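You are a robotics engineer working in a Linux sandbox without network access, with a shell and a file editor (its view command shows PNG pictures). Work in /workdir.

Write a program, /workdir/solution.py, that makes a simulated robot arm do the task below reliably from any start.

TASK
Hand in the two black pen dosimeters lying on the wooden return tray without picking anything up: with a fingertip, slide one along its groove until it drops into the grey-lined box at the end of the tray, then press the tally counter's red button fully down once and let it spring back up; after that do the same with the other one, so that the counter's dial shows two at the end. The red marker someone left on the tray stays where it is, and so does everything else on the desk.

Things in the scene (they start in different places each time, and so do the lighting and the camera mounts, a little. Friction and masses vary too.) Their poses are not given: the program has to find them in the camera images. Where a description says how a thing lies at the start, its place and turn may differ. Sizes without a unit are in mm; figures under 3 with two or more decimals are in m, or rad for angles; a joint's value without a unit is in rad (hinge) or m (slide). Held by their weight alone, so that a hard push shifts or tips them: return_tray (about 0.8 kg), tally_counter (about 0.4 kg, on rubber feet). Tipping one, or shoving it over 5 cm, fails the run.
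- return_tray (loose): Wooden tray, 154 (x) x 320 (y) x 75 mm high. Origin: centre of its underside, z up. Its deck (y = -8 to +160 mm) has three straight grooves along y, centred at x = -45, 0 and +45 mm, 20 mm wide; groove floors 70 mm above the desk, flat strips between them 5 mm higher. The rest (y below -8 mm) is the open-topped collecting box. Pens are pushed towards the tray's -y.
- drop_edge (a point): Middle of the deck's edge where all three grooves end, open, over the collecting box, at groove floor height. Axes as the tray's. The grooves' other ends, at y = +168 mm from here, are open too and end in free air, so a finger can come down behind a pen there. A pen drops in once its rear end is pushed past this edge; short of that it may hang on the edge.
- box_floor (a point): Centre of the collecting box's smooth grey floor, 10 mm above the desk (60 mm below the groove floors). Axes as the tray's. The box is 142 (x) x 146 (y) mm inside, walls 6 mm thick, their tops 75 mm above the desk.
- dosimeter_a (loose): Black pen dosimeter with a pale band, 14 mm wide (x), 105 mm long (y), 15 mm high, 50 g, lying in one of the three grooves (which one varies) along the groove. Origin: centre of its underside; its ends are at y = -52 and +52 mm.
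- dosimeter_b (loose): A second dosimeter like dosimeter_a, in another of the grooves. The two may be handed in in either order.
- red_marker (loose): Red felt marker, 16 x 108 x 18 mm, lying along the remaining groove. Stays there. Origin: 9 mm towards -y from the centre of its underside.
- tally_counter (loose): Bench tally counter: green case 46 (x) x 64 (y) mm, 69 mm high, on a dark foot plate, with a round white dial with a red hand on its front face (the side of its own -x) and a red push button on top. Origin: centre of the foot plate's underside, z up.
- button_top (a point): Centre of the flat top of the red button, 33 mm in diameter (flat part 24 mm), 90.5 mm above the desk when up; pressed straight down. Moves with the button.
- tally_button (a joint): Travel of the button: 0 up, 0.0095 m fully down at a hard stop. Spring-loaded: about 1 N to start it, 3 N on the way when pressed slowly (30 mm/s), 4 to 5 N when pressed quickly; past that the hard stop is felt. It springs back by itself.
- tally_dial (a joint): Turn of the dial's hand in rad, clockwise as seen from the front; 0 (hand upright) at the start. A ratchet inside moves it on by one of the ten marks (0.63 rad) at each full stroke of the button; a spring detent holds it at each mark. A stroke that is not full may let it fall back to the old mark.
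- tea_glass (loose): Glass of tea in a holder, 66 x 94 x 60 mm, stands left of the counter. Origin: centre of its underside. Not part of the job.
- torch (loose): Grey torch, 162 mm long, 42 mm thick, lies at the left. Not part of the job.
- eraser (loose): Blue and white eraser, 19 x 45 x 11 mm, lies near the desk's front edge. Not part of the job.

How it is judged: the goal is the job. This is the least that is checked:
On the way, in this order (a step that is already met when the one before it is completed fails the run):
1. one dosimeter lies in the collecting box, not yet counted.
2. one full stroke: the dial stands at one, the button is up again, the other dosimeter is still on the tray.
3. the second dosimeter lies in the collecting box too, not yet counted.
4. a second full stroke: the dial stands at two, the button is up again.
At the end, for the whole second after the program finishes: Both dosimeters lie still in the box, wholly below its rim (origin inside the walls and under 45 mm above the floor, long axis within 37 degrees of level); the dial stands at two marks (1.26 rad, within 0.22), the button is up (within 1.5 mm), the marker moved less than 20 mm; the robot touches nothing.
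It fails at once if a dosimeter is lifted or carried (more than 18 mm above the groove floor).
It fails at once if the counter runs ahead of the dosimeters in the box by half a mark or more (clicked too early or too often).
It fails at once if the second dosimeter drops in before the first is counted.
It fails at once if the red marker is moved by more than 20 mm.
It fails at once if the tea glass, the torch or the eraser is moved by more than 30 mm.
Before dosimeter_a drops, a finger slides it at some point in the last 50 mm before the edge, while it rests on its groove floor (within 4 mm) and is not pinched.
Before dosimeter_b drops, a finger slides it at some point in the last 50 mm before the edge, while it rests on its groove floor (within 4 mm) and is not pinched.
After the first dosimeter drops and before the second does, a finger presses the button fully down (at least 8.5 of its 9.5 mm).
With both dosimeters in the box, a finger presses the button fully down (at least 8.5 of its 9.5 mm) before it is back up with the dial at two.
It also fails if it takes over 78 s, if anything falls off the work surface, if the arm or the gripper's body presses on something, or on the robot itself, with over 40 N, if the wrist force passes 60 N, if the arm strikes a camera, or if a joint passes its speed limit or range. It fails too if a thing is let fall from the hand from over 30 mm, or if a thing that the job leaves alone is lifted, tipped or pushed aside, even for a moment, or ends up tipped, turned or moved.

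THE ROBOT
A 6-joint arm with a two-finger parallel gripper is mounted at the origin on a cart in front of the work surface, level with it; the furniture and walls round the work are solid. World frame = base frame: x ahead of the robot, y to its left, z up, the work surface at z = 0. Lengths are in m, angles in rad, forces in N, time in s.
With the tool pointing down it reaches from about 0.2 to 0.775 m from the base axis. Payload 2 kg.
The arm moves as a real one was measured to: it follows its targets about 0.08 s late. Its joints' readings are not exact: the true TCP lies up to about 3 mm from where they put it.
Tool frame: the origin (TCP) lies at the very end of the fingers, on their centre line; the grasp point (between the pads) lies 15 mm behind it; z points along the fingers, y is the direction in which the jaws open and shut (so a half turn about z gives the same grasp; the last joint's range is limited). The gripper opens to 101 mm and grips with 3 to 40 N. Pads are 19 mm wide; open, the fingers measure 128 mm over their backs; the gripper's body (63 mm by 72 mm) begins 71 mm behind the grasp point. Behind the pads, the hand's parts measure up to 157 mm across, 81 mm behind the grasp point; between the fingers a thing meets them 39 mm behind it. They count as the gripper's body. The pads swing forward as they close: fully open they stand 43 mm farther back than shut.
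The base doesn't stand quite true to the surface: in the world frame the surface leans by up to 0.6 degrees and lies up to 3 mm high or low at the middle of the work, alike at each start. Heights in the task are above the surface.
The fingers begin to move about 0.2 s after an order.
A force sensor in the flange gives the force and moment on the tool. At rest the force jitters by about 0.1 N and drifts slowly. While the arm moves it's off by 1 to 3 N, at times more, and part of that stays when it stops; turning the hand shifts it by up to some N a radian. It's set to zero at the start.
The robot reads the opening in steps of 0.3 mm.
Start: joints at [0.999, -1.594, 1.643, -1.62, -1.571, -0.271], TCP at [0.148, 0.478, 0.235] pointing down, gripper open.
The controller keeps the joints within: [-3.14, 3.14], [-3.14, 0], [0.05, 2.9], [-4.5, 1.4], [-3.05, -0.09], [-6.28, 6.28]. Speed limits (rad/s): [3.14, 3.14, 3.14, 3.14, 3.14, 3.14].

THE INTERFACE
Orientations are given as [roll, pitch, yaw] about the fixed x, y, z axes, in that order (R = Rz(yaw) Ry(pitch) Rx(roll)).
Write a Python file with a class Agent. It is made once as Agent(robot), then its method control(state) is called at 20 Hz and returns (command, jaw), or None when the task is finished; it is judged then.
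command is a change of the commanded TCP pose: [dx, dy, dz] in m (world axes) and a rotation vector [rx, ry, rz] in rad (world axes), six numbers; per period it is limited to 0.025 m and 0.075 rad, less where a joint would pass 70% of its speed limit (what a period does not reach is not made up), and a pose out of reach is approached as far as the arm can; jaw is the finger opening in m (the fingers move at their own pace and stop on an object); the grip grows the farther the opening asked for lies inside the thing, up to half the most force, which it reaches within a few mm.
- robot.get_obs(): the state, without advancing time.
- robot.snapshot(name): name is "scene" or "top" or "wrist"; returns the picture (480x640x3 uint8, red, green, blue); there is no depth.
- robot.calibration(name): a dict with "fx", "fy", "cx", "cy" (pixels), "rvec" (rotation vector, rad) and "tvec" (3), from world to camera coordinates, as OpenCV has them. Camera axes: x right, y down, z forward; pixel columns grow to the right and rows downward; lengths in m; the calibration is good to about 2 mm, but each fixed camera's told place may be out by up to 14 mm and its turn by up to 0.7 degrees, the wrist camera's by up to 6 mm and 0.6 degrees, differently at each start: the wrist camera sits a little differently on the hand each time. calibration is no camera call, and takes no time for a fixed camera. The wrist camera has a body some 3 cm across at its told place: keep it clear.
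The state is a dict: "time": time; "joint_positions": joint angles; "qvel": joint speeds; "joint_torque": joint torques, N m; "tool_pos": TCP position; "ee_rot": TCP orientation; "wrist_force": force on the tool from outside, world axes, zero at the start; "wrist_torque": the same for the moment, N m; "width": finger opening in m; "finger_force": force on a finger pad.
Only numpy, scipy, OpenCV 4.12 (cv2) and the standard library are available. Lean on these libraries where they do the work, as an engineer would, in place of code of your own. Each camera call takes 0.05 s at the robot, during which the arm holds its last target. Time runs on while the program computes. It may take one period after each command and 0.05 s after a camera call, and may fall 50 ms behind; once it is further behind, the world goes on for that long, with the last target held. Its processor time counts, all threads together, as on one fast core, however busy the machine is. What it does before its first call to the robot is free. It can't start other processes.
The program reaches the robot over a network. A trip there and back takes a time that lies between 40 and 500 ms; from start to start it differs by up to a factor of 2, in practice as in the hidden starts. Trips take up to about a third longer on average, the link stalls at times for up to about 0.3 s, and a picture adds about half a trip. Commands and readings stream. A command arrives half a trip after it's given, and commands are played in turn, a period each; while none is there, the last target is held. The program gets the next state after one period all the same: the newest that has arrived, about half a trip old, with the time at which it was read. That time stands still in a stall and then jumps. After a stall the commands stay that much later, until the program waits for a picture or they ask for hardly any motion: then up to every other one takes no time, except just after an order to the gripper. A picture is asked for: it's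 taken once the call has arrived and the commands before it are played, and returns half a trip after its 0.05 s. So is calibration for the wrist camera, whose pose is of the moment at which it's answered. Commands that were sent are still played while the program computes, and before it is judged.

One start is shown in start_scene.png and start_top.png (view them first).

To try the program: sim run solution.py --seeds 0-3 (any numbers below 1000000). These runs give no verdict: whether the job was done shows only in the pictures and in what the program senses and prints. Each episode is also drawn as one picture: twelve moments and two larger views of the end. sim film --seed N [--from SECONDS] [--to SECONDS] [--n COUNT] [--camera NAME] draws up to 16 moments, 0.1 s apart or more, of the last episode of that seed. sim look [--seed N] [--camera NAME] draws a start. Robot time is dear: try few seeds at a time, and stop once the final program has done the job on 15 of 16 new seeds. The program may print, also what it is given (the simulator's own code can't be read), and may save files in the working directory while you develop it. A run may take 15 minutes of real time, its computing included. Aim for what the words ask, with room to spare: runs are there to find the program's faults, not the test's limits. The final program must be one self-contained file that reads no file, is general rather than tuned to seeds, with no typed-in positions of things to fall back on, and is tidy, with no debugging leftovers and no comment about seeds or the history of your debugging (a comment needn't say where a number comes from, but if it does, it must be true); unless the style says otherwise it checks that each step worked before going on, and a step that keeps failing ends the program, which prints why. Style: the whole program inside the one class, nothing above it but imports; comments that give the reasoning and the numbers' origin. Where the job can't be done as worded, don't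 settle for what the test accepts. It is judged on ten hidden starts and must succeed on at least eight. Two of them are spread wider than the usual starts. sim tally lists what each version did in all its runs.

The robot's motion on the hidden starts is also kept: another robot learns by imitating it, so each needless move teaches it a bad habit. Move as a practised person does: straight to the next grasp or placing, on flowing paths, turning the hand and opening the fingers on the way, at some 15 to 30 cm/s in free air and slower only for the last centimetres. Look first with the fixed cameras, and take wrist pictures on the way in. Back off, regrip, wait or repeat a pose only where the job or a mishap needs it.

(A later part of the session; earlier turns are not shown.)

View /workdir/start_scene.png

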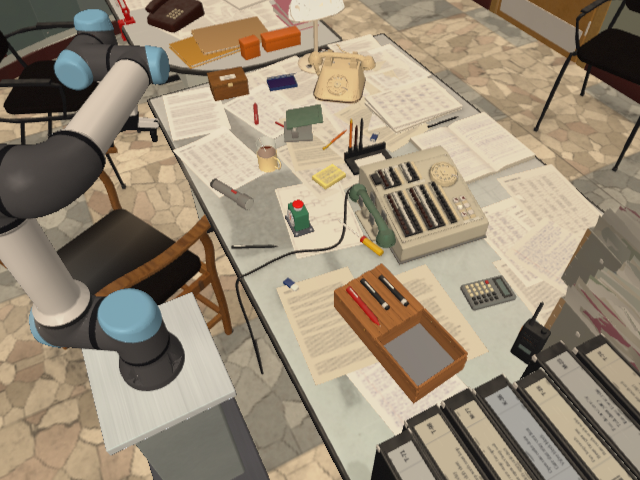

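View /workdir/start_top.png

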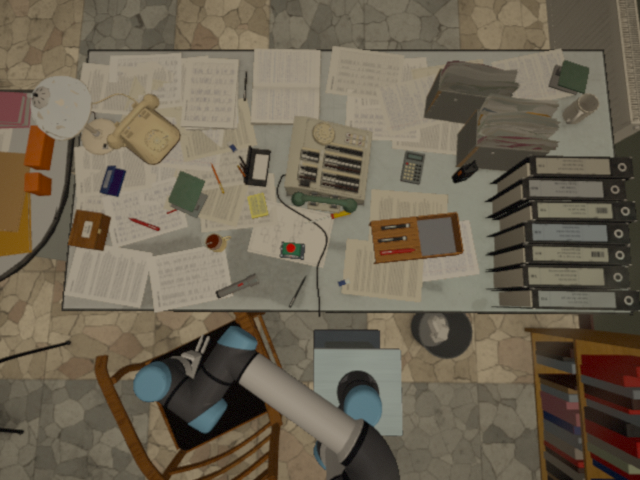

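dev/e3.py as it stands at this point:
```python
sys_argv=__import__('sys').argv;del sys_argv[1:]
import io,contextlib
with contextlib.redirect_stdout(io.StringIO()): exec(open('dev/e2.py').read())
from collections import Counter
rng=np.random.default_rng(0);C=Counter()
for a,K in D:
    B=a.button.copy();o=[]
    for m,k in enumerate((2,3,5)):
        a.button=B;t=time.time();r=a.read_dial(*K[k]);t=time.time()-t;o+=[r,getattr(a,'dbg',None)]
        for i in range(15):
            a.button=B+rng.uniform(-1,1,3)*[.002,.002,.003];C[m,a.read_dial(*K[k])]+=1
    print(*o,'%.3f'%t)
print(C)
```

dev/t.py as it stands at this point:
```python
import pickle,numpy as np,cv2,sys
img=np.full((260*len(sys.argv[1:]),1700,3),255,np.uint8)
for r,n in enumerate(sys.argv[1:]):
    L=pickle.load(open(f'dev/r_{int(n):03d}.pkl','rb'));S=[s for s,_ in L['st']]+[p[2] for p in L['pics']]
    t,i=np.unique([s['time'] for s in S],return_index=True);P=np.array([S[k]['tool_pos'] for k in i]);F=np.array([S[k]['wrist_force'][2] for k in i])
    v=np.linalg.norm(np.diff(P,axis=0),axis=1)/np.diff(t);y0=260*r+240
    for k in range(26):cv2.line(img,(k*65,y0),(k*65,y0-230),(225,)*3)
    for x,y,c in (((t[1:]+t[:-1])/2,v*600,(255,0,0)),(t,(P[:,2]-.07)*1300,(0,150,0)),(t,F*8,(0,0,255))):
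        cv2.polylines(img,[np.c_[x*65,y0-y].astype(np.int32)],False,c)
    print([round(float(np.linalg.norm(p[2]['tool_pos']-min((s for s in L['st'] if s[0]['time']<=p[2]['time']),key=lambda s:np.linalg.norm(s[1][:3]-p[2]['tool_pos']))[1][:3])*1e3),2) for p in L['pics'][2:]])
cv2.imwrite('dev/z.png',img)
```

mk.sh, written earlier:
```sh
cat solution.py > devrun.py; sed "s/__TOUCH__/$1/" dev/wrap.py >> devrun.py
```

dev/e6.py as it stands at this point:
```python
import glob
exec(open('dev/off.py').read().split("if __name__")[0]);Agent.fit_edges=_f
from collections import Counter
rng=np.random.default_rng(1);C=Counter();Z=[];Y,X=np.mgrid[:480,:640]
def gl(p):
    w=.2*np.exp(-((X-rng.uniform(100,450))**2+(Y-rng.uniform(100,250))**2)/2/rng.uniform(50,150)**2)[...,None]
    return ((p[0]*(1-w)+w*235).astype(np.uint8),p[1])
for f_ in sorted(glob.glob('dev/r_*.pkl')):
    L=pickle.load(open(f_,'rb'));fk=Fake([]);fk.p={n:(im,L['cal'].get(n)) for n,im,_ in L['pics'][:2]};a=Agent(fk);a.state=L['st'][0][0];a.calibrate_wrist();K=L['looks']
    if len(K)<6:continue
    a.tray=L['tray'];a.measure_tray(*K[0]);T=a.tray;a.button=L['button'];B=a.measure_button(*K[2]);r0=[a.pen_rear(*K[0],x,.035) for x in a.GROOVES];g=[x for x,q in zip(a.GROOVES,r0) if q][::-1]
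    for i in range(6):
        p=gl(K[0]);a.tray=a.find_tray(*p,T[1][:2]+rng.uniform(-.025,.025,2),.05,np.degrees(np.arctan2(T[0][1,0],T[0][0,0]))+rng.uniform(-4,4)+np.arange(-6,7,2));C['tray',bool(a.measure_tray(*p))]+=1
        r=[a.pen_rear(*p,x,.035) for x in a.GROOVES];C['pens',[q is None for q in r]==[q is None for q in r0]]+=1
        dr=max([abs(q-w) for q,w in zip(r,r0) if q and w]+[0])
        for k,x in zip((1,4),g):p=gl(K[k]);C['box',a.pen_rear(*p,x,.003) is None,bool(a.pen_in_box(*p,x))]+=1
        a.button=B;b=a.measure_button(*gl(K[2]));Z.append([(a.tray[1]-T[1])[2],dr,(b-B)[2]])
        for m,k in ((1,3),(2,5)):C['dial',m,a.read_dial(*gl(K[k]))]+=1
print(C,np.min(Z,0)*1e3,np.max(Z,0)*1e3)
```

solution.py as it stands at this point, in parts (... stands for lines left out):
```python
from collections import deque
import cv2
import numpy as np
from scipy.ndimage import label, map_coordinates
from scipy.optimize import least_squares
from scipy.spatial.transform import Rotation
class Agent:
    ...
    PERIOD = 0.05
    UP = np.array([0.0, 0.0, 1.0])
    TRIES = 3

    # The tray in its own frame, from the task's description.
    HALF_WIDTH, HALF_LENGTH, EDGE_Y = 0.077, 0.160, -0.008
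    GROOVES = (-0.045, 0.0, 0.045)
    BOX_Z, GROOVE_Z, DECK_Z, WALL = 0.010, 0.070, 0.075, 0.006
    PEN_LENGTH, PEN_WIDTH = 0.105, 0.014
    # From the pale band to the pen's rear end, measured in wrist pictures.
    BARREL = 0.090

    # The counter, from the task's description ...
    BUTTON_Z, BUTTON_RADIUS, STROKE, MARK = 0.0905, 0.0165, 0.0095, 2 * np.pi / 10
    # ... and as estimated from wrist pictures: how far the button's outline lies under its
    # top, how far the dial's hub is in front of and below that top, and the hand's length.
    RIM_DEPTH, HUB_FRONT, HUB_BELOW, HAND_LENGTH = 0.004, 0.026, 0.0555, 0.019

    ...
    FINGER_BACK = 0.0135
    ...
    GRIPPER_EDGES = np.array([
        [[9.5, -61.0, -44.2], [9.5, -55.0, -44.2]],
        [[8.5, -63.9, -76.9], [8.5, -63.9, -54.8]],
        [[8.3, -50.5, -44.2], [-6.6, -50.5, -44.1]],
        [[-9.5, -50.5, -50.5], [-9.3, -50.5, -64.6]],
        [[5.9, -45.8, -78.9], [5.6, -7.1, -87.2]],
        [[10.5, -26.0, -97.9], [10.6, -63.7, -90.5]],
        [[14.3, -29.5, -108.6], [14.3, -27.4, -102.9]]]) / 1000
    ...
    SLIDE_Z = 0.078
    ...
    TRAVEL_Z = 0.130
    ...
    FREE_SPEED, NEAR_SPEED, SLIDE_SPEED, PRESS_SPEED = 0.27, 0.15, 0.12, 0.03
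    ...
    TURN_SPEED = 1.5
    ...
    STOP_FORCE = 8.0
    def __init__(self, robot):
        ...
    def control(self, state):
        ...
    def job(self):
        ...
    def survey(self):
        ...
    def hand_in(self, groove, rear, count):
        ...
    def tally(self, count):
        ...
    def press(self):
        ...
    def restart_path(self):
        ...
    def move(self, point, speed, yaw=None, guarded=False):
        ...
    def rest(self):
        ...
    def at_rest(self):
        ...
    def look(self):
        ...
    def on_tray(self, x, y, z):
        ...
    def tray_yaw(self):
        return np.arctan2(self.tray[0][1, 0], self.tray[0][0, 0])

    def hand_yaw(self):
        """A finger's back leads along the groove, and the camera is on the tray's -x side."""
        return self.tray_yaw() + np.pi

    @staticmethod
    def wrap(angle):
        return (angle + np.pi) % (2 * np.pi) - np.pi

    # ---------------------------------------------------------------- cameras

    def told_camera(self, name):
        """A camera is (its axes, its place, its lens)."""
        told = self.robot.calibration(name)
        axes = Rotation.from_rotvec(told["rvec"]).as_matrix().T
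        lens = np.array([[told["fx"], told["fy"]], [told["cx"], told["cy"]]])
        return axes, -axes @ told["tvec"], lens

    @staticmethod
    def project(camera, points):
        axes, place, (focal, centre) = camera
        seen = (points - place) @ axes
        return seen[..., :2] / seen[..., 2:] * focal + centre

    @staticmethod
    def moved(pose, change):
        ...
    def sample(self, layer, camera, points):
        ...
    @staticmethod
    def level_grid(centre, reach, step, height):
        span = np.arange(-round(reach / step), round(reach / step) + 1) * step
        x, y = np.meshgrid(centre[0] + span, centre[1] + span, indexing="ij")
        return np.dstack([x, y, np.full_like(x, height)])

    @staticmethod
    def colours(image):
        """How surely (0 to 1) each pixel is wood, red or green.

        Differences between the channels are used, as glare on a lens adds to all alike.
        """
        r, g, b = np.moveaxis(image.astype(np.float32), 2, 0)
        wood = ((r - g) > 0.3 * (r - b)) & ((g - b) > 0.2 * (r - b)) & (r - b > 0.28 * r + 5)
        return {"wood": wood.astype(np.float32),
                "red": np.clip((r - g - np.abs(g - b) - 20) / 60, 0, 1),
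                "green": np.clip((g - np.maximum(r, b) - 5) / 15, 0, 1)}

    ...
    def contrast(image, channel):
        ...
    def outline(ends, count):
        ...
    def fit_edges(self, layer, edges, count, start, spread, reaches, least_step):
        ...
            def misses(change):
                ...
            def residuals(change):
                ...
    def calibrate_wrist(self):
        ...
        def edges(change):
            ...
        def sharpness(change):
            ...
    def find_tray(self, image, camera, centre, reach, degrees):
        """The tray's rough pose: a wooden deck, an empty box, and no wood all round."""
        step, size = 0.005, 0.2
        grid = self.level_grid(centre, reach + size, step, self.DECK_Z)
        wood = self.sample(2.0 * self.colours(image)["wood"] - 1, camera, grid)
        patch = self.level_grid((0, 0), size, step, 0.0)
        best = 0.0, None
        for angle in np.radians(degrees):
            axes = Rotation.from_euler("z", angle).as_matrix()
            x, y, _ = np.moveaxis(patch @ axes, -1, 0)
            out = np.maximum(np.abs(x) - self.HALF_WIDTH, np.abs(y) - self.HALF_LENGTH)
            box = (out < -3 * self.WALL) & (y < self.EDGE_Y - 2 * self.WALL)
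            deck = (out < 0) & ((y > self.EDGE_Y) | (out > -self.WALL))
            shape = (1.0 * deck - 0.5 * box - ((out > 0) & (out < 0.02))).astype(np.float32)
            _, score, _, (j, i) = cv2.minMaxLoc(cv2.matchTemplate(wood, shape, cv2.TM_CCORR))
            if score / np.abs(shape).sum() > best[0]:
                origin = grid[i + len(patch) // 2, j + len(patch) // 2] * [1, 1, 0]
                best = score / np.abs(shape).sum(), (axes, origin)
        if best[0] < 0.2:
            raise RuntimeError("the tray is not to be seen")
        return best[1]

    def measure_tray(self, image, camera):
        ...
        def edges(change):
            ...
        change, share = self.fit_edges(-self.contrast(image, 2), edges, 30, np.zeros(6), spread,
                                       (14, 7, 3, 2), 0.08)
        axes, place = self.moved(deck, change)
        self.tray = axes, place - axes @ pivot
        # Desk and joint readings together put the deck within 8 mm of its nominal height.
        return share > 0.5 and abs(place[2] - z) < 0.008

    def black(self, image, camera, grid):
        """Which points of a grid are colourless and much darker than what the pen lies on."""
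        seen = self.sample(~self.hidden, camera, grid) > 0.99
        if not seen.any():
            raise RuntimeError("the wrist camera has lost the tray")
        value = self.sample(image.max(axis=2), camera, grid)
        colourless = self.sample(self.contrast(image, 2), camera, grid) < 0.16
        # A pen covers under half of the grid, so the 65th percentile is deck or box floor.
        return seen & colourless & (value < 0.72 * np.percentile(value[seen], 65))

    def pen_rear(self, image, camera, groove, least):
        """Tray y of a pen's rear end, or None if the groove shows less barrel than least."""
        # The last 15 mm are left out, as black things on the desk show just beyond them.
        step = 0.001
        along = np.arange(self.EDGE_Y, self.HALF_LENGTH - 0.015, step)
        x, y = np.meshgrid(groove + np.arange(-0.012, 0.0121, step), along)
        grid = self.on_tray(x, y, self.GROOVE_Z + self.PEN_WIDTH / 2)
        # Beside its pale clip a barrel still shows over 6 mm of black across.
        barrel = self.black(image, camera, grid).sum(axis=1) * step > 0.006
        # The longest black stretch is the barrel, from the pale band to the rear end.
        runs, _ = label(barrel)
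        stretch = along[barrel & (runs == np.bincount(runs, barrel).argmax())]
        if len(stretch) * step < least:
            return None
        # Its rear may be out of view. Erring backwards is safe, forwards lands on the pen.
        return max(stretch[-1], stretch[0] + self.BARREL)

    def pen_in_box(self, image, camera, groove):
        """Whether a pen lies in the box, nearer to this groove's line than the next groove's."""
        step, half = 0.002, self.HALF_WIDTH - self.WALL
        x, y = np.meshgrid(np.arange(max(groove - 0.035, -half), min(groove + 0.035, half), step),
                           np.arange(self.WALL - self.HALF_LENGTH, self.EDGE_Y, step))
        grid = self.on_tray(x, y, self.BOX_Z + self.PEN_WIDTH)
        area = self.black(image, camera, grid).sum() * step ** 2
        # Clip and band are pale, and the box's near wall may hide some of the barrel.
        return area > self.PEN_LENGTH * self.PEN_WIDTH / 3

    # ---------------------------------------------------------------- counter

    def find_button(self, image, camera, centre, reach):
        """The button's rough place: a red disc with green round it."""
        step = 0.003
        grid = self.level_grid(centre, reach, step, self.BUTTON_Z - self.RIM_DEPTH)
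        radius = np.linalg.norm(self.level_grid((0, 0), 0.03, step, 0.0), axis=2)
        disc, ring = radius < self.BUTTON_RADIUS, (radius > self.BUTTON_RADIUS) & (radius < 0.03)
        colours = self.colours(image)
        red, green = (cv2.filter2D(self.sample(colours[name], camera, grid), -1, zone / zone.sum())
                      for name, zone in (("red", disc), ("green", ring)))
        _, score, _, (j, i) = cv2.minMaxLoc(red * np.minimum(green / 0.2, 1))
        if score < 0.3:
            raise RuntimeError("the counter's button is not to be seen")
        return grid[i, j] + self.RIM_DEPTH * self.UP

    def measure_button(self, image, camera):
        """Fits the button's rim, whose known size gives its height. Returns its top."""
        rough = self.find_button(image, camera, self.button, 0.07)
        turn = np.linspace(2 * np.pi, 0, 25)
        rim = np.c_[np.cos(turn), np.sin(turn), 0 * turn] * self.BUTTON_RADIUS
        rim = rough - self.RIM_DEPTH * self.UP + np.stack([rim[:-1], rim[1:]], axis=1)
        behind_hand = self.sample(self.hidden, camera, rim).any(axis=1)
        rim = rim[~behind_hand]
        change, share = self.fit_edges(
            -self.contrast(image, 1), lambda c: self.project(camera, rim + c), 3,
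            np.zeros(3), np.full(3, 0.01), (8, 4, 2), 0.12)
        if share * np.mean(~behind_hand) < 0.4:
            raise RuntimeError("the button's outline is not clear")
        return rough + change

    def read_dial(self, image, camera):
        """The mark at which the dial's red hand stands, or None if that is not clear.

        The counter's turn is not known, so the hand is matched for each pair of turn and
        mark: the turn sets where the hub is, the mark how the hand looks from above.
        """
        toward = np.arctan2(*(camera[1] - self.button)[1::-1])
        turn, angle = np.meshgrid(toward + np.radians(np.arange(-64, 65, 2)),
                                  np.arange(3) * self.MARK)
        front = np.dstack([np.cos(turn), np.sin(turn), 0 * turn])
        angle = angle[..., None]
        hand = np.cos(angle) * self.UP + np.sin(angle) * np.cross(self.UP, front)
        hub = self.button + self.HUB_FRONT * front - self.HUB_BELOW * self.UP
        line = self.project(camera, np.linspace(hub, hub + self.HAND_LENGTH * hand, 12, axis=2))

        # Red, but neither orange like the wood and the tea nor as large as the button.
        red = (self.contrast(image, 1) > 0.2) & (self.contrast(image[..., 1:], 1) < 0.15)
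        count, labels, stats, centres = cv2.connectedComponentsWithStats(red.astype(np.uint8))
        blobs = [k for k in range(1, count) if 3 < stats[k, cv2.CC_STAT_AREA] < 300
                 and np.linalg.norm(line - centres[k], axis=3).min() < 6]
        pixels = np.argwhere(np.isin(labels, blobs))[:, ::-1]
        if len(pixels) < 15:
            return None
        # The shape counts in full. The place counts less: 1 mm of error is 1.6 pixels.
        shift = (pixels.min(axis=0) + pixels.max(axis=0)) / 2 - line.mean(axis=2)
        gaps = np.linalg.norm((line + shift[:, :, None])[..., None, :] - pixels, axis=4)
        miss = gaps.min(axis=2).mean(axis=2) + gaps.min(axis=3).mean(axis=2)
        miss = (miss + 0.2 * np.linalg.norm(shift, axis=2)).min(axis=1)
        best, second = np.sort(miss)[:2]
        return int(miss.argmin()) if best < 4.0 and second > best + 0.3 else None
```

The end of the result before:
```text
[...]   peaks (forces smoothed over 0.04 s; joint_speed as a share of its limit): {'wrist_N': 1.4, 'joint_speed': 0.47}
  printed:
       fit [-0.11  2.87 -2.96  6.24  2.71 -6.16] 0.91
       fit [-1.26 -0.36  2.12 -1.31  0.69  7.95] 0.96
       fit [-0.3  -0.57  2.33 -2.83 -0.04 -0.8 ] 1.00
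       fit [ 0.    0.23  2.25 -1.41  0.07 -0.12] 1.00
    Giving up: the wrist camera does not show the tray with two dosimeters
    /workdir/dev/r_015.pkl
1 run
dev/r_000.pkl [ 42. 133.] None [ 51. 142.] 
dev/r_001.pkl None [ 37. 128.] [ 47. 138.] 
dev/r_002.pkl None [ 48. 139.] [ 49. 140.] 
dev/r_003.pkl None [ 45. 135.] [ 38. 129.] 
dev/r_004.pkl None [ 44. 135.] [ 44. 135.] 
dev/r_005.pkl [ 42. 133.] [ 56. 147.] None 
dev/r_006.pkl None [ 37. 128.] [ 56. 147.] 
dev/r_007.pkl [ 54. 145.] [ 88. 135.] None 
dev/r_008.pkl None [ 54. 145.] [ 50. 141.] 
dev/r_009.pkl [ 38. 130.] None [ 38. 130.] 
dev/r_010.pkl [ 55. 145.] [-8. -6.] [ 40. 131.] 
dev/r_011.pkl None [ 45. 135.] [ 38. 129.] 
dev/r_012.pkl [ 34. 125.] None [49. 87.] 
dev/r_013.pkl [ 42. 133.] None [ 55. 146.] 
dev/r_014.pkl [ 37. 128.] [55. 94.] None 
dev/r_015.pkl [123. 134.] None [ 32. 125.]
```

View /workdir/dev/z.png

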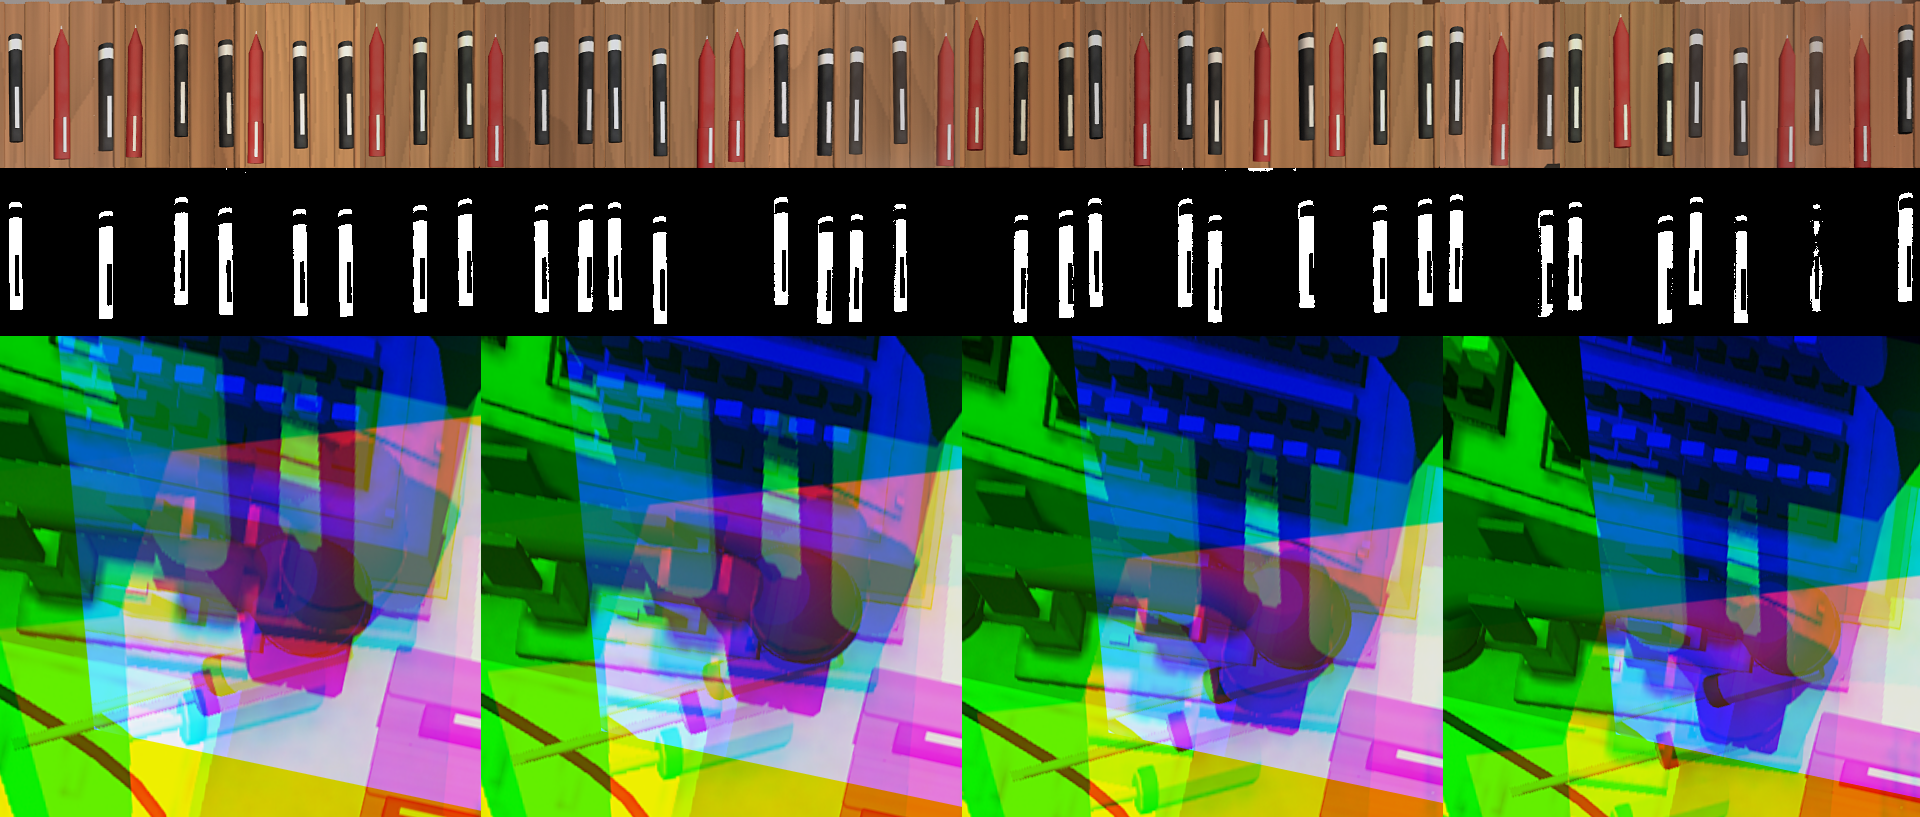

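```bash
cd /workdir; python3 - <<'E'
s=open('solution.py').read()
def rep(a,b):
    global s
    assert s.count(a)==1,a
    s=s.replace(a,b)
a=s.index("    def black(");b=s.index("    # ---------------------------------------------------------------- counter")
s=s[:a]+'''    def pen_rear(self, image, camera, groove, least):
        """Tray y of a pen's rear end, or None if the groove shows less of a pen than least.

        A pen, pale parts included, is colourless beside the wood; the marker is not. The
        wood is taken from the strip next to each point, so glare and shade fall on both.
        """
        step = 0.001
        # The last 15 mm are left out, as from over the box the desk shows just beyond them.
        along = np.arange(self.EDGE_Y, self.HALF_LENGTH - 0.015, step)
        x, y = np.meshgrid(groove + np.arange(-20, 13) * step, along)
        grid = self.on_tray(x, y, self.GROOVE_Z + self.PEN_WIDTH / 2)
        colour = self.sample(self.contrast(image, 2), camera, grid)
        seen = self.sample(~self.hidden, camera, grid) > 0.99
        wood = np.median(colour[:, :6], axis=1, keepdims=True)
        pen = (seen & (colour < 0.55 * wood) & (wood > 0.1)).sum(axis=1) * step > 0.008
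        runs, _ = label(pen)
        stretch = along[pen & (runs == np.bincount(runs, pen).argmax())]
        if len(stretch) * step < least:
            return None
        # Its rear may be out of view. Erring backwards is safe, forwards lands on the pen.
        return max(stretch[-1], stretch[0] + self.PEN_LENGTH)

    def pen_in_box(self, image, camera, groove):
        """Whether a pen lies in the box, nearer to this groove's line than the next groove's."""
        step, half = 0.002, self.HALF_WIDTH - self.WALL
        x, y = np.meshgrid(np.arange(max(groove - 0.035, -half), min(groove + 0.035, half), step),
                           np.arange(self.WALL - self.HALF_LENGTH, self.EDGE_Y, step))
        grid = self.on_tray(x, y, self.BOX_Z + self.PEN_WIDTH)
        grey = self.sample((self.contrast(image, 2) < 0.2) & ~self.hidden, camera, grid) > 0.99
        value = self.sample(image.max(axis=2), camera, grid)[grey]
        if not grey.any():
            return False
        # Most of what is grey is the floor. A pen is darker, except for its clip and band.
        area = np.sum(value < 0.8 * np.median(value)) * step ** 2
        return area > self.PEN_LENGTH * self.PEN_WIDTH / 3

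'''+s[b:]
rep("    # From the pale band to the pen's rear end, measured in wrist pictures.\n    BARREL = 0.090\n","")
open('solution.py','w').write(s)
E
cat > dev/e9.py <<'E'
import glob,pickle
src=open('solution.py').read().replace("        runs, _ = label(pen)","        self.q=colour/np.maximum(wood,.01);runs, _ = label(pen)").replace("        return area >","        self.area=area\n        return area >")
exec(src)
class Fake:
    def snapshot(s,n):return s.p[n][0]
    def calibration(s,n):return s.p[n][1]
rows=[]
for f_ in sorted(glob.glob('dev/r_*.pkl')):
    L=pickle.load(open(f_,'rb'));fk=Fake();fk.p={n:(im,L['cal'].get(n)) for n,im,_ in L['pics'][:2]};a=Agent(fk);a.state=L['st'][0][0];a.calibrate_wrist();K=L['looks'];a.tray=L['tray'];a.measure_tray(*K[0])
    r=[];Q=[]
    for x in a.GROOVES:r.append(a.pen_rear(*K[0],x,.035));Q.append(a.q)
    g=[x for x,q in zip(a.GROOVES,r) if q][::-1];o=[]
    if len(K)>=6:
        for k,x in ((1,g[0]),(4,g[1]),(1,g[1])):
            q=a.pen_rear(*K[k],x,.003);Q.append(a.q);a.pen_in_box(*K[k],x);o.append((q and round(q*1e3),round(a.area*1e6)))
    else:Q+=[Q[0]*0]*3
    print(f_,[q and round(q*1e3) for q in r],o);rows.append(np.vstack([np.hstack(Q[:3]),np.hstack(Q[3:])]))
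cv2.imwrite('dev/z.png',cv2.resize((np.hstack(rows)*180).clip(0,255).astype(np.uint8),None,fx=1.2,fy=1.2))
E
python3 dev/e9.py; python3 dev/e6.py; sed -i 's/w=.2\*/w=.35*/' dev/e6.py; python3 dev/e6.py
```

View /workdir/dev/z.png

```text
dev/r_000.pkl [133, None, 142] [(None, 1312), (None, 1152), (137, 0)]
dev/r_001.pkl [None, 128, 138] [(None, 1220), (None, 1092), (128, 0)]
dev/r_002.pkl [None, 139, 139] [(None, 1164), (None, 1176), (139, 40)]
dev/r_003.pkl [None, 135, 129] []
dev/r_004.pkl [None, 135, 135] [(None, 1164), (None, 1152), (136, 0)]
dev/r_005.pkl [133, 146, None] [(None, 1184), (None, 1308), (134, 0)]
dev/r_006.pkl [None, 128, 146] [(None, 1072), (None, 1260), (129, 0)]
dev/r_007.pkl [145, 134, None] [(None, 1712), (None, 2888), (150, 336)]
dev/r_008.pkl [None, 145, 141] [(None, 1104), (None, 1152), (146, 0)]
dev/r_009.pkl [130, None, 130] [(None, 1156), (None, 1152), (130, 4)]
dev/r_010.pkl [145, None, 131] [(None, 1156), (None, 1060), (146, 0)]
dev/r_011.pkl [None, 135, 129] [(None, 1216), (None, 1184), (136, 20)]
dev/r_012.pkl [125, None, 140] [(None, 1164), (None, 1080), (131, 0)]
dev/r_013.pkl [133, None, 145] [(None, 1172), (None, 1256), (134, 16)]
dev/r_014.pkl [128, 145, None] [(None, 1712), (None, 1316), (129, 212)]
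dev/r_015.pkl [199, None, 124] []
Counter({('box', True, True): 168, ('tray', True): 84, ('pens', True): 84, ('dial', 2, 2): 84, ('dial', 1, 1): 82, ('dial', 1, None): 2}) [-0.99  0.   -0.39] [0.14 1.   0.  ]
Counter({('box', True, True): 168, ('tray', True): 84, ('pens', True): 84, ('dial', 2, 2): 71, ('dial', 1, 1): 65, ('dial', 1, None): 19, ('dial', 2, None): 10, ('dial', 2, 1): 3}) [-1.    0.   -0.78] [0.15 1.   0.  ]
```

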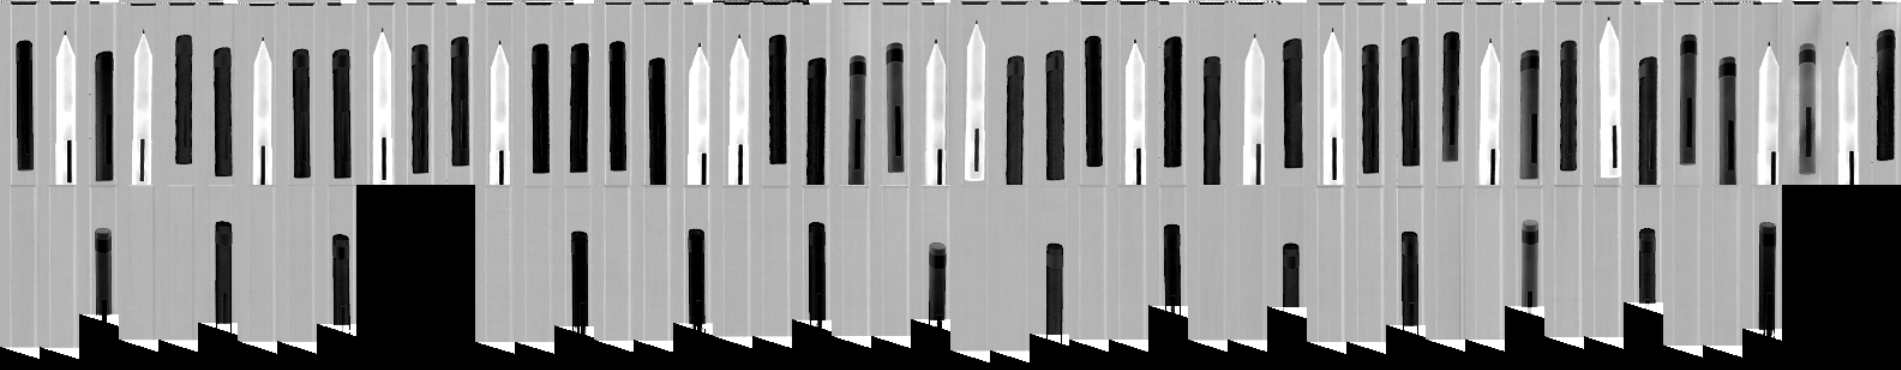

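```bash
cd /workdir; python3 - <<'E'
s=open('solution.py').read()
def rep(a,b):
    global s
    assert s.count(a)==1,a
    s=s.replace(a,b)
rep("colour < 0.55 * wood","colour < 0.75 * wood")
a=s.index("        # Red, but neither orange");b=s.index("        # The shape counts in full")
s=s[:a]+'''        # Only where the hand could be, and not the button itself.
        zone = np.zeros(image.shape[:2], np.uint8)
        cv2.polylines(zone, line.reshape(-1, 12, 2).astype(np.int32), False, 1, 9)
        cv2.fillPoly(zone, [self.project(camera, self.rim(self.button, 1.2)).astype(np.int32)], 0)
        # Half of the hand's own redness is the limit, so that haze does not shorten it.
        red = self.redness(image) * zone
        pixels = np.argwhere(red > red.max() / 2)[:, ::-1]
        if red.max() < 30 or not 15 < len(pixels) < 300:
            return None
'''+s[b:]
rep('''        turn = np.linspace(2 * np.pi, 0, 25)
        rim = np.c_[np.cos(turn), np.sin(turn), 0 * turn] * self.BUTTON_RADIUS
        rim = rough - self.RIM_DEPTH * self.UP + np.stack([rim[:-1], rim[1:]], axis=1)
''','''        rim = np.stack([self.rim(rough)[:-1], self.rim(rough)[1:]], axis=1)
''')
rep('''    def measure_button(''','''    def rim(self, top, scale=1.0):
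        """The button's outline as a closed polygon, clockwise from above."""
        turn = np.linspace(2 * np.pi, 0, 25)
        circle = np.c_[np.cos(turn), np.sin(turn), 0 * turn]
        return top - self.RIM_DEPTH * self.UP + scale * self.BUTTON_RADIUS * circle

    def measure_button(''')
a=s.index("    def colours(image):");b=s.index("    @staticmethod\n    def contrast")
s=s[:a]+'''    def wooden(image):
        """Orange-brown pixels: more colour than the paper, less red than the marker."""
        r, g, b = np.moveaxis(image.astype(np.float32), 2, 0)
        return (r - g > 0.3 * (r - b)) & (g - b > 0.2 * (r - b)) & (r - b > 0.28 * r + 5)

    @staticmethod
    def redness(image):
        """High for red, near zero for orange. Glare changes such differences little."""
        r, g, b = np.moveaxis(image.astype(np.float32), 2, 0)
        return r - g - np.abs(g - b)

'''+s[b:]
rep('self.colours(image)["wood"]','self.wooden(image)')
rep('''        colours = self.colours(image)
        red, green = (cv2.filter2D(self.sample(colours[name], camera, grid), -1, zone / zone.sum())
                      for name, zone in (("red", disc), ("green", ring)))
''','''        red = np.clip((self.redness(image) - 20) / 60, 0, 1)
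        green = np.clip((image[..., 1] - 5.0 - image[..., ::2].max(axis=2)) / 15, 0, 1)
        red, green = (cv2.filter2D(self.sample(layer, camera, grid), -1, zone / zone.sum())
                      for layer, zone in ((red, disc), (green, ring)))
''')
open('solution.py','w').write(s)
t=open('dev/e6.py').read().replace("w*235","w*(235 if sys.argv[1]=='w' else cv2.resize(cv2.GaussianBlur(cv2.resize(p[0],(80,60),interpolation=3),(0,0),6),(640,480))*1.15)").replace("w=.35*","w=float(sys.argv[2])*").replace("for m,k in ((1,3),(2,5))","for m,k in ((0,2),(1,3),(2,5))").replace("((p[0]*(1-w)","(np.clip(p[0]*(1-w)").replace(".astype(np.uint8),p[1])","").replace("*1.15))","*1.15),0,255).astype(np.uint8),p[1])")
open('dev/e6.py','w').write(t)
E
python3 dev/e9.py; python3 dev/e3.py|tail -4; python3 dev/e6.py w .35 & python3 dev/e6.py b .35 & python3 dev/e6.py b .5; wait; python3 dev/e4.py
```

```text
dev/r_000.pkl [133, None, 142] [(None, 1312), (None, 1152), (134, 0)]
dev/r_001.pkl [None, 128, 138] [(None, 1220), (None, 1092), (128, 0)]
dev/r_002.pkl [None, 139, 140] [(None, 1164), (None, 1176), (139, 40)]
dev/r_003.pkl [None, 136, 130] []
dev/r_004.pkl [None, 136, 135] [(None, 1164), (None, 1152), (136, 0)]
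dev/r_005.pkl [133, 146, None] [(None, 1184), (None, 1308), (134, 0)]
dev/r_006.pkl [None, 128, 146] [(None, 1072), (None, 1260), (129, 0)]
dev/r_007.pkl [145, 135, None] [(None, 1712), (None, 2888), (146, 336)]
dev/r_008.pkl [None, 145, 141] [(None, 1104), (None, 1152), (146, 0)]
dev/r_009.pkl [130, None, 131] [(None, 1156), (None, 1152), (130, 4)]
dev/r_010.pkl [145, None, 131] [(None, 1156), (None, 1060), (146, 0)]
dev/r_011.pkl [None, 136, 130] [(None, 1216), (None, 1184), (136, 20)]
dev/r_012.pkl [126, None, 140] [(None, 1164), (None, 1080), (128, 0)]
dev/r_013.pkl [134, None, 145] [(None, 1172), (None, 1256), (134, 16)]
dev/r_014.pkl [128, 145, None] [(None, 1712), (None, 1316), (129, 212)]
dev/r_015.pkl [136, None, 125] []
0 None 1 None 2 None 0.009
0 None 1 None 2 None 0.010
0 None 1 None 2 None 0.010
Counter({(1, 1): 210, (2, 2): 210, (0, 0): 195, (0, None): 15})
Counter({('box', True, True): 168, ('tray', True): 84, ('pens', True): 84, ('dial', 1, 1): 84, ('dial', 2, 2): 84, ('dial', 0, 0): 78, ('dial', 0, None): 6}) [-1.01  0.   -0.71] [0.16 1.   0.  ]
Counter({('box', True, True): 168, ('tray', True): 84, ('dial', 1, 1): 84, ('dial', 2, 2): 84, ('pens', True): 82, ('dial', 0, 0): 78, ('dial', 0, None): 6, ('pens', False): 2}) [-0.99  0.   -1.49] [ 0.18 65.    0.01]
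Counter({('box', True, True): 168, ('tray', True): 84, ('pens', True): 84, ('dial', 1, 1): 84, ('dial', 2, 2): 84, ('dial', 0, 0): 78, ('dial', 0, None): 6}) [-0.99  0.   -0.44] [0.16 1.   0.01]
[ 0.45 -0.29 -0.21  0.71  0.38  0.18  0.56  0.  ] [ 0.66 -0.06  0.21  0.83  0.62  0.51  0.91  0.22]
[ 0.81 -0.29 -0.06 -0.26] [0.96 0.08 0.09 0.17]
```

```bash
cd /workdir; sh dev/mk.sh False; sim run devrun.py --seeds 118,141,147,201,205 | grep -v "drawn\|fit"; python3 dev/t.py 16 17 18 19 20; cp dev/z.png dev/t.png; python3 -c "
import pickle,cv2,numpy as np
g=lambda n,k:pickle.load(open(f'dev/r_{n:03d}.pkl','rb'))['looks'][k][0][...,::-1]
cv2.imwrite('dev/z.png',np.vstack([np.hstack([g(n,0) for n in (16,17,18)]),np.hstack([g(n,0) for n in (19,20,20)])]))"
```

View /workdir/dev/z.png

View /workdir/dev/t.png

```text
seed 118: ran (21.29 s, 0.17 s of it while the program computed)
  peaks (forces smoothed over 0.04 s; joint_speed as a share of its limit): {'wrist_N': 9.94, 'joint_speed': 0.43}
  printed:
       pens [ 45. 134. -45. 126.] deck [ 593.11 -129.96   77.57] [616.05  28.39  77.42] btn rough [576.09 369.97  90.5 ]
    Dosimeter 1 is in the box.
       button [572.25 372.93  92.76] stop-expected -0.76 t 10.7083
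    Stroke 1 reached the hard stop; the dial shows 1.
    Dosimeter 2 is in the box.
       button [572.25 372.93  92.76] stop-expected -0.73 t 19.0833
    Stroke 2 reached the hard stop; the dial shows 2.
    Both dosimeters are in the box and counted.
    /workdir/dev/r_018.pkl
seed 141: ran (19.97 s, 0.17 s of it while the program computed)
  peaks (forces smoothed over 0.04 s; joint_speed as a share of its limit): {'wrist_N': 12.02, 'joint_speed': 0.43}
  printed:
       pens [ 45. 142.   0. 142.] deck [ 577.58 -122.12   77.46] [603.39  35.79  77.24] btn rough [498.56 245.78  90.5 ]
    Dosimeter 1 is in the box.
       button [490.36 250.43  92.46] stop-expected -0.68 t 10.1583
    Stroke 1 reached the hard stop; the dial shows 1.
    Dosimeter 2 is in the box.
       button [490.36 250.43  92.46] stop-expected -0.70 t 17.7667
    Stroke 2 reached the hard stop; the dial shows 2.
    Both dosimeters are in the box and counted.
    /workdir/dev/r_016.pkl
seed 147: ran (22.72 s, 0.17 s of it while the program computed)
  peaks (forces smoothed over 0.04 s; joint_speed as a share of its limit): {'wrist_N': 10.39, 'joint_speed': 0.42}
  printed:
       pens [ 45. 125. -45. 132.] deck [ 652.92 -215.64   78.35] [649.45 -55.68  77.79] btn rough [557.91 322.1   90.5 ]
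    Dosimeter 1 is in the box.
       button [556.93 323.07  92.24] stop-expected -0.31 t 11.375
    Stroke 1 reached the hard stop; the dial shows 1.
    Dosimeter 2 is in the box.
       button [556.93 323.07  92.24] stop-expected -0.29 t 20.4667
    Stroke 2 reached the hard stop; the dial shows 2.
    Both dosimeters are in the box and counted.
    /workdir/dev/r_019.pkl
seed 201: ran (20.8 s, 0.17 s of it while the program computed)
  peaks (forces smoothed over 0.04 s; joint_speed as a share of its limit): {'wrist_N': 10.68, 'joint_speed': 0.47}
  printed:
       pens [ 45. 125. -45. 136.] deck [ 519.34 -195.34   77.22] [512.49 -35.48  77.02] btn rough [451.29 296.56  90.5 ]
    Dosimeter 1 is in the box.
       button [447.39 302.41  92.18] stop-expected -0.51 t 10.3167
    Stroke 1 reached the hard stop; the dial shows 1.
    Dosimeter 2 is in the box.
       button [447.39 302.41  92.18] stop-expected -0.57 t 18.6
    Stroke 2 reached the hard stop; the dial shows 2.
    Both dosimeters are in the box and counted.
    /workdir/dev/r_017.pkl
seed 205: ran (20.88 s, 0.14 s of it while the program computed)
  peaks (forces smoothed over 0.04 s; joint_speed as a share of its limit): {'wrist_N': 11.71, 'joint_speed': 0.47}
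  printed:
       pens [ 45. 144. -45. 128.] deck [ 487.29 -134.11   77.14] [512.14  23.95  76.82] btn rough [368.26 355.74  90.5 ]
    Dosimeter 1 is in the box.
       button [363.65 355.49  91.96] stop-expected -0.47 t 10.45
    Stroke 1 reached the hard stop; the dial shows 1.
    Dosimeter 2 is in the box.
       button [363.65 355.49  91.96] stop-expected -0.48 t 18.6417
    Stroke 2 reached the hard stop; the dial shows 2.
    Both dosimeters are in the box and counted.
    /workdir/dev/r_020.pkl
5 run
[0.19, 0.09, 0.09, 0.07, 0.09, 0.07]
[0.09, 0.09, 0.08, 0.08, 0.07, 0.07]
[0.12, 0.09, 0.14, 0.1, 0.05, 0.08]
[0.12, 0.05, 0.01, 0.05, 0.08, 0.07]
[0.13, 0.05, 0.07, 0.06, 0.06, 0.06]
```

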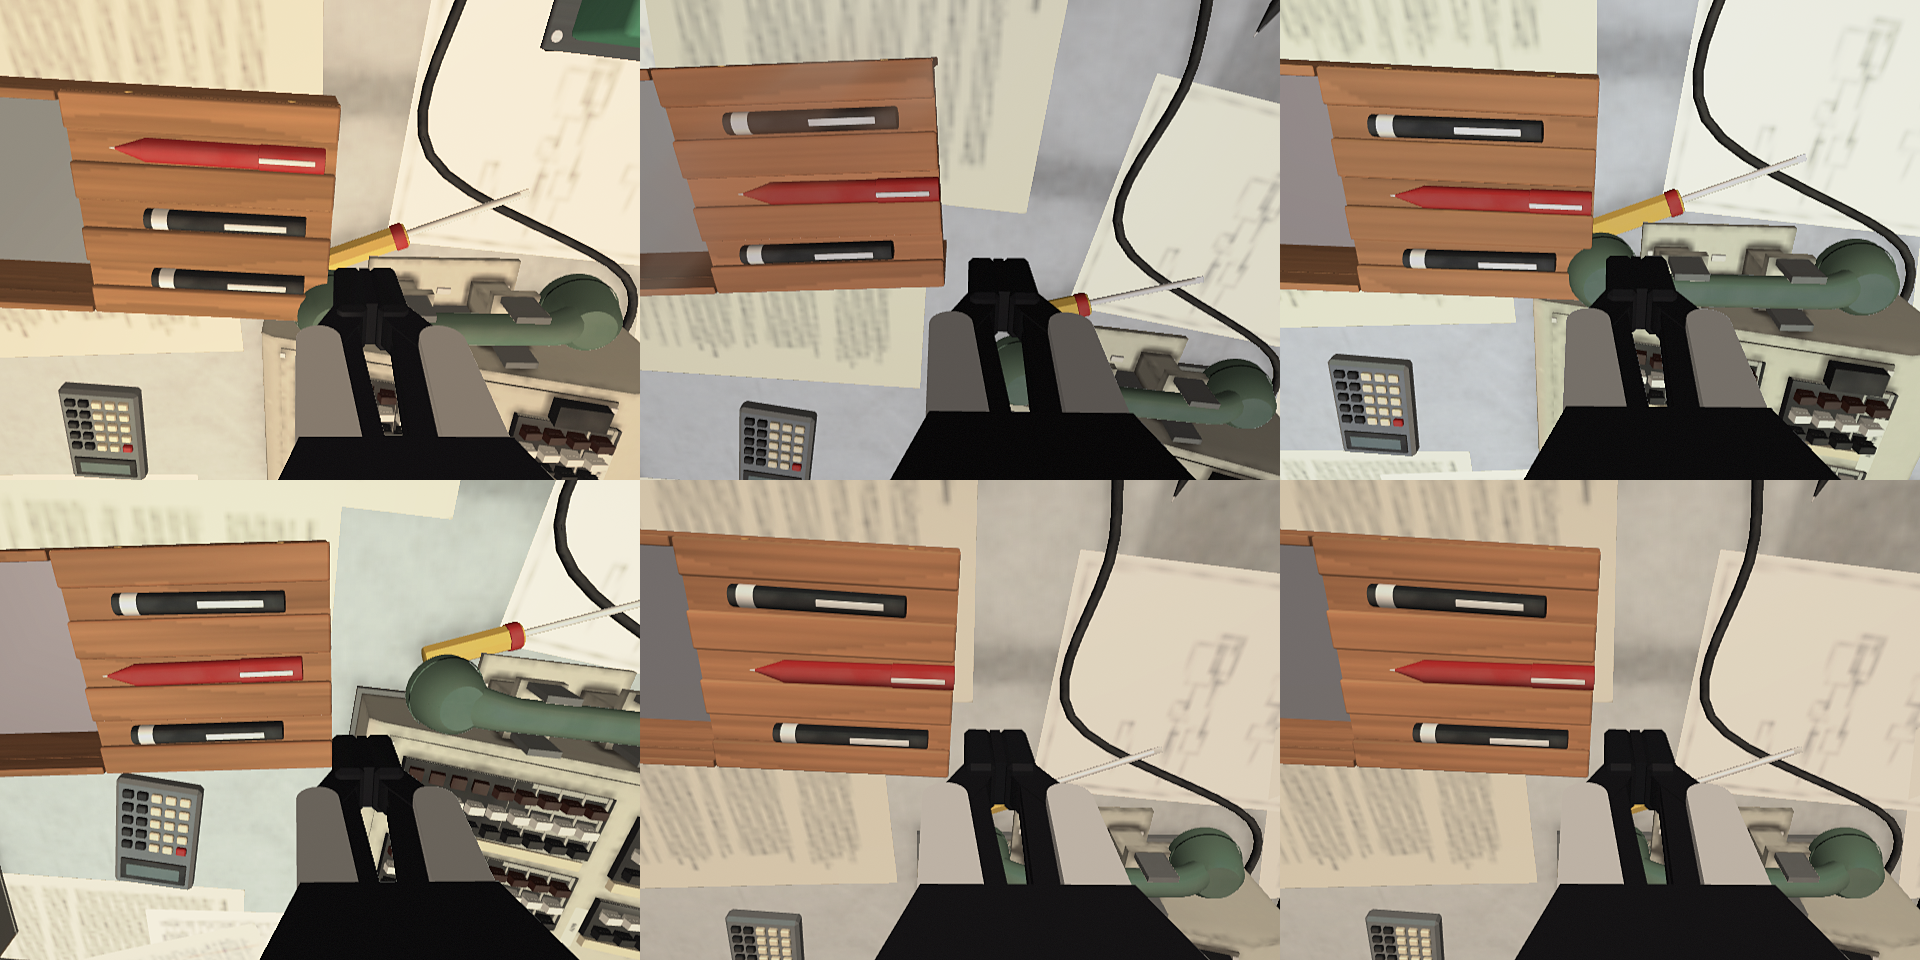

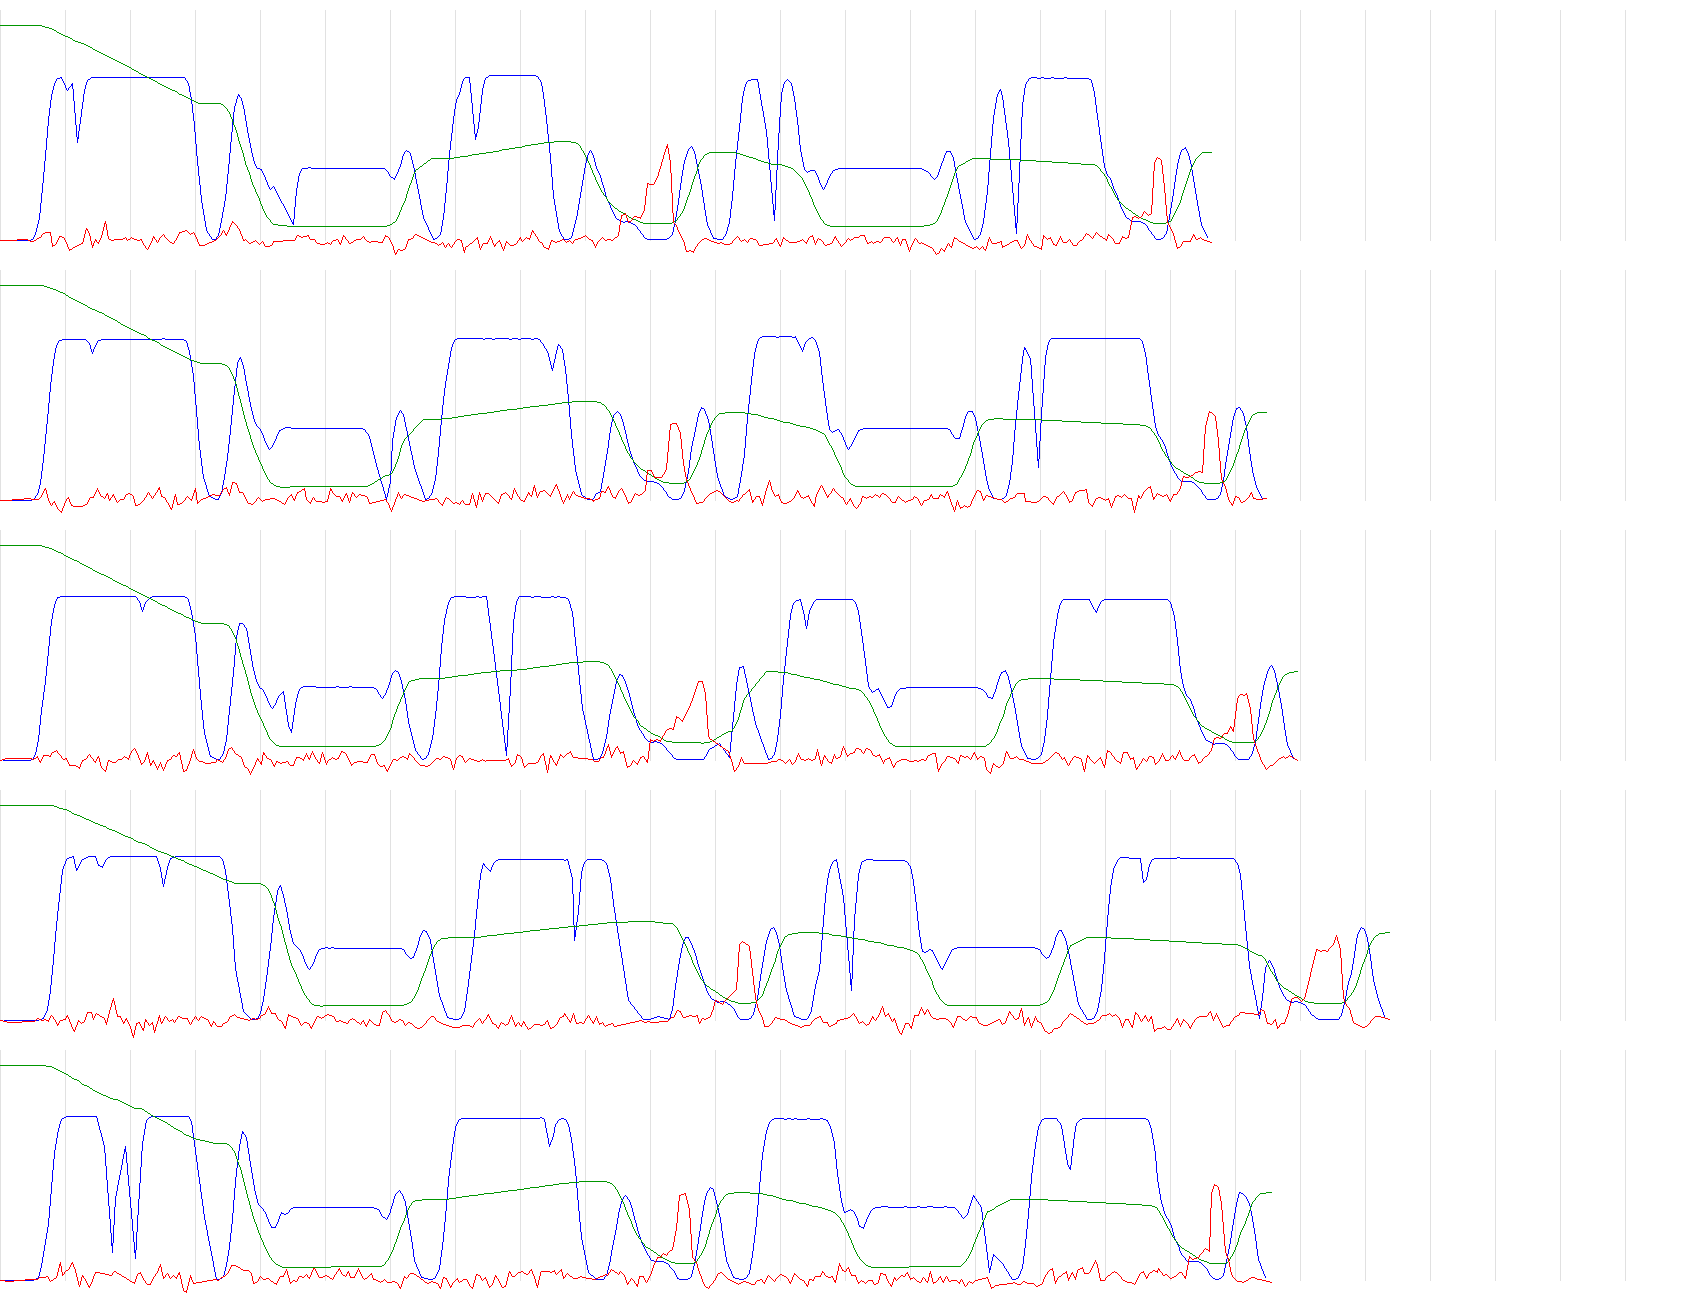

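```bash
cd /workdir; awk 'length>100' solution.py; python3 -m pyflakes solution.py 2>/dev/null; sim run solution.py --seeds 300-307 | grep -v "drawn\|printed:" | paste -sd' ' | sed 's/seed /\nseed /g; s/  */ /g; s/(forces smoothed[^)]*)//g'
```

```text

seed 300: ran (21.84 s, 0.23 s of it while the program computed) peaks : {'wrist_N': 11.43, 'joint_speed': 0.42} Dosimeter 1 is in the box. Stroke 1 reached the hard stop; the dial shows 1. Dosimeter 2 is in the box. Stroke 2 reached the hard stop; the dial shows 2. Both dosimeters are in the box and counted. 
seed 301: ran (22.6 s, 0.23 s of it while the program computed) peaks : {'wrist_N': 11.21, 'joint_speed': 0.48} Dosimeter 1 is in the box. Stroke 1 reached the hard stop; the dial shows 1. Dosimeter 2 is in the box. Stroke 2 reached the hard stop; the dial shows 2. Both dosimeters are in the box and counted. 
seed 302: ran (21.42 s, 0.19 s of it while the program computed) peaks : {'wrist_N': 9.85, 'joint_speed': 0.43} Dosimeter 1 is in the box. Stroke 1 reached the hard stop; the dial shows 1. Dosimeter 2 is in the box. Stroke 2 reached the hard stop; the dial shows 2. Both dosimeters are in the box and counted. 
seed 303: ran (19.47 s, 0.18 s of it while the program computed) peaks : {'wrist_N': 11.61, 'joint_speed': 0.46} Dosimeter 1 is in the box. Stroke 1 reached the hard stop; the dial shows 1. Dosimeter 2 is in the box. Stroke 2 reached the hard stop; the dial shows 2. Both dosimeters are in the box and counted. 
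seed 304: ran (15.97 s, 0.14 s of it while the program computed) peaks : {'wrist_N': 11.24, 'joint_speed': 0.49} Dosimeter 1 is in the box. Stroke 1 reached the hard stop; the dial shows 0. Stroke 1 reached the hard stop; the dial shows 2. Giving up: the dial does not show 1 
seed 305: ran (22.82 s, 0.15 s of it while the program computed) peaks : {'wrist_N': 12.08, 'joint_speed': 0.42} Dosimeter 1 is in the box. Stroke 1 reached the hard stop; the dial shows 1. Dosimeter 2 is in the box. Stroke 2 reached the hard stop; the dial shows 2. Both dosimeters are in the box and counted. 
seed 306: ran (22.66 s, 0.19 s of it while the program computed) peaks : {'wrist_N': 13.02, 'joint_speed': 0.52} Dosimeter 1 is in the box. Stroke 1 reached the hard stop; the dial shows 1. Dosimeter 2 is in the box. Stroke 2 reached the hard stop; the dial shows 2. Both dosimeters are in the box and counted. 
seed 307: ran (19.97 s, 0.14 s of it while the program computed) peaks : {'wrist_N': 11.01, 'joint_speed': 0.5} Dosimeter 1 is in the box. Stroke 1 reached the hard stop; the dial shows 1. Dosimeter 2 is in the box. Stroke 2 reached the hard stop; the dial shows 2. Both dosimeters are in the box and counted. 8 run
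```

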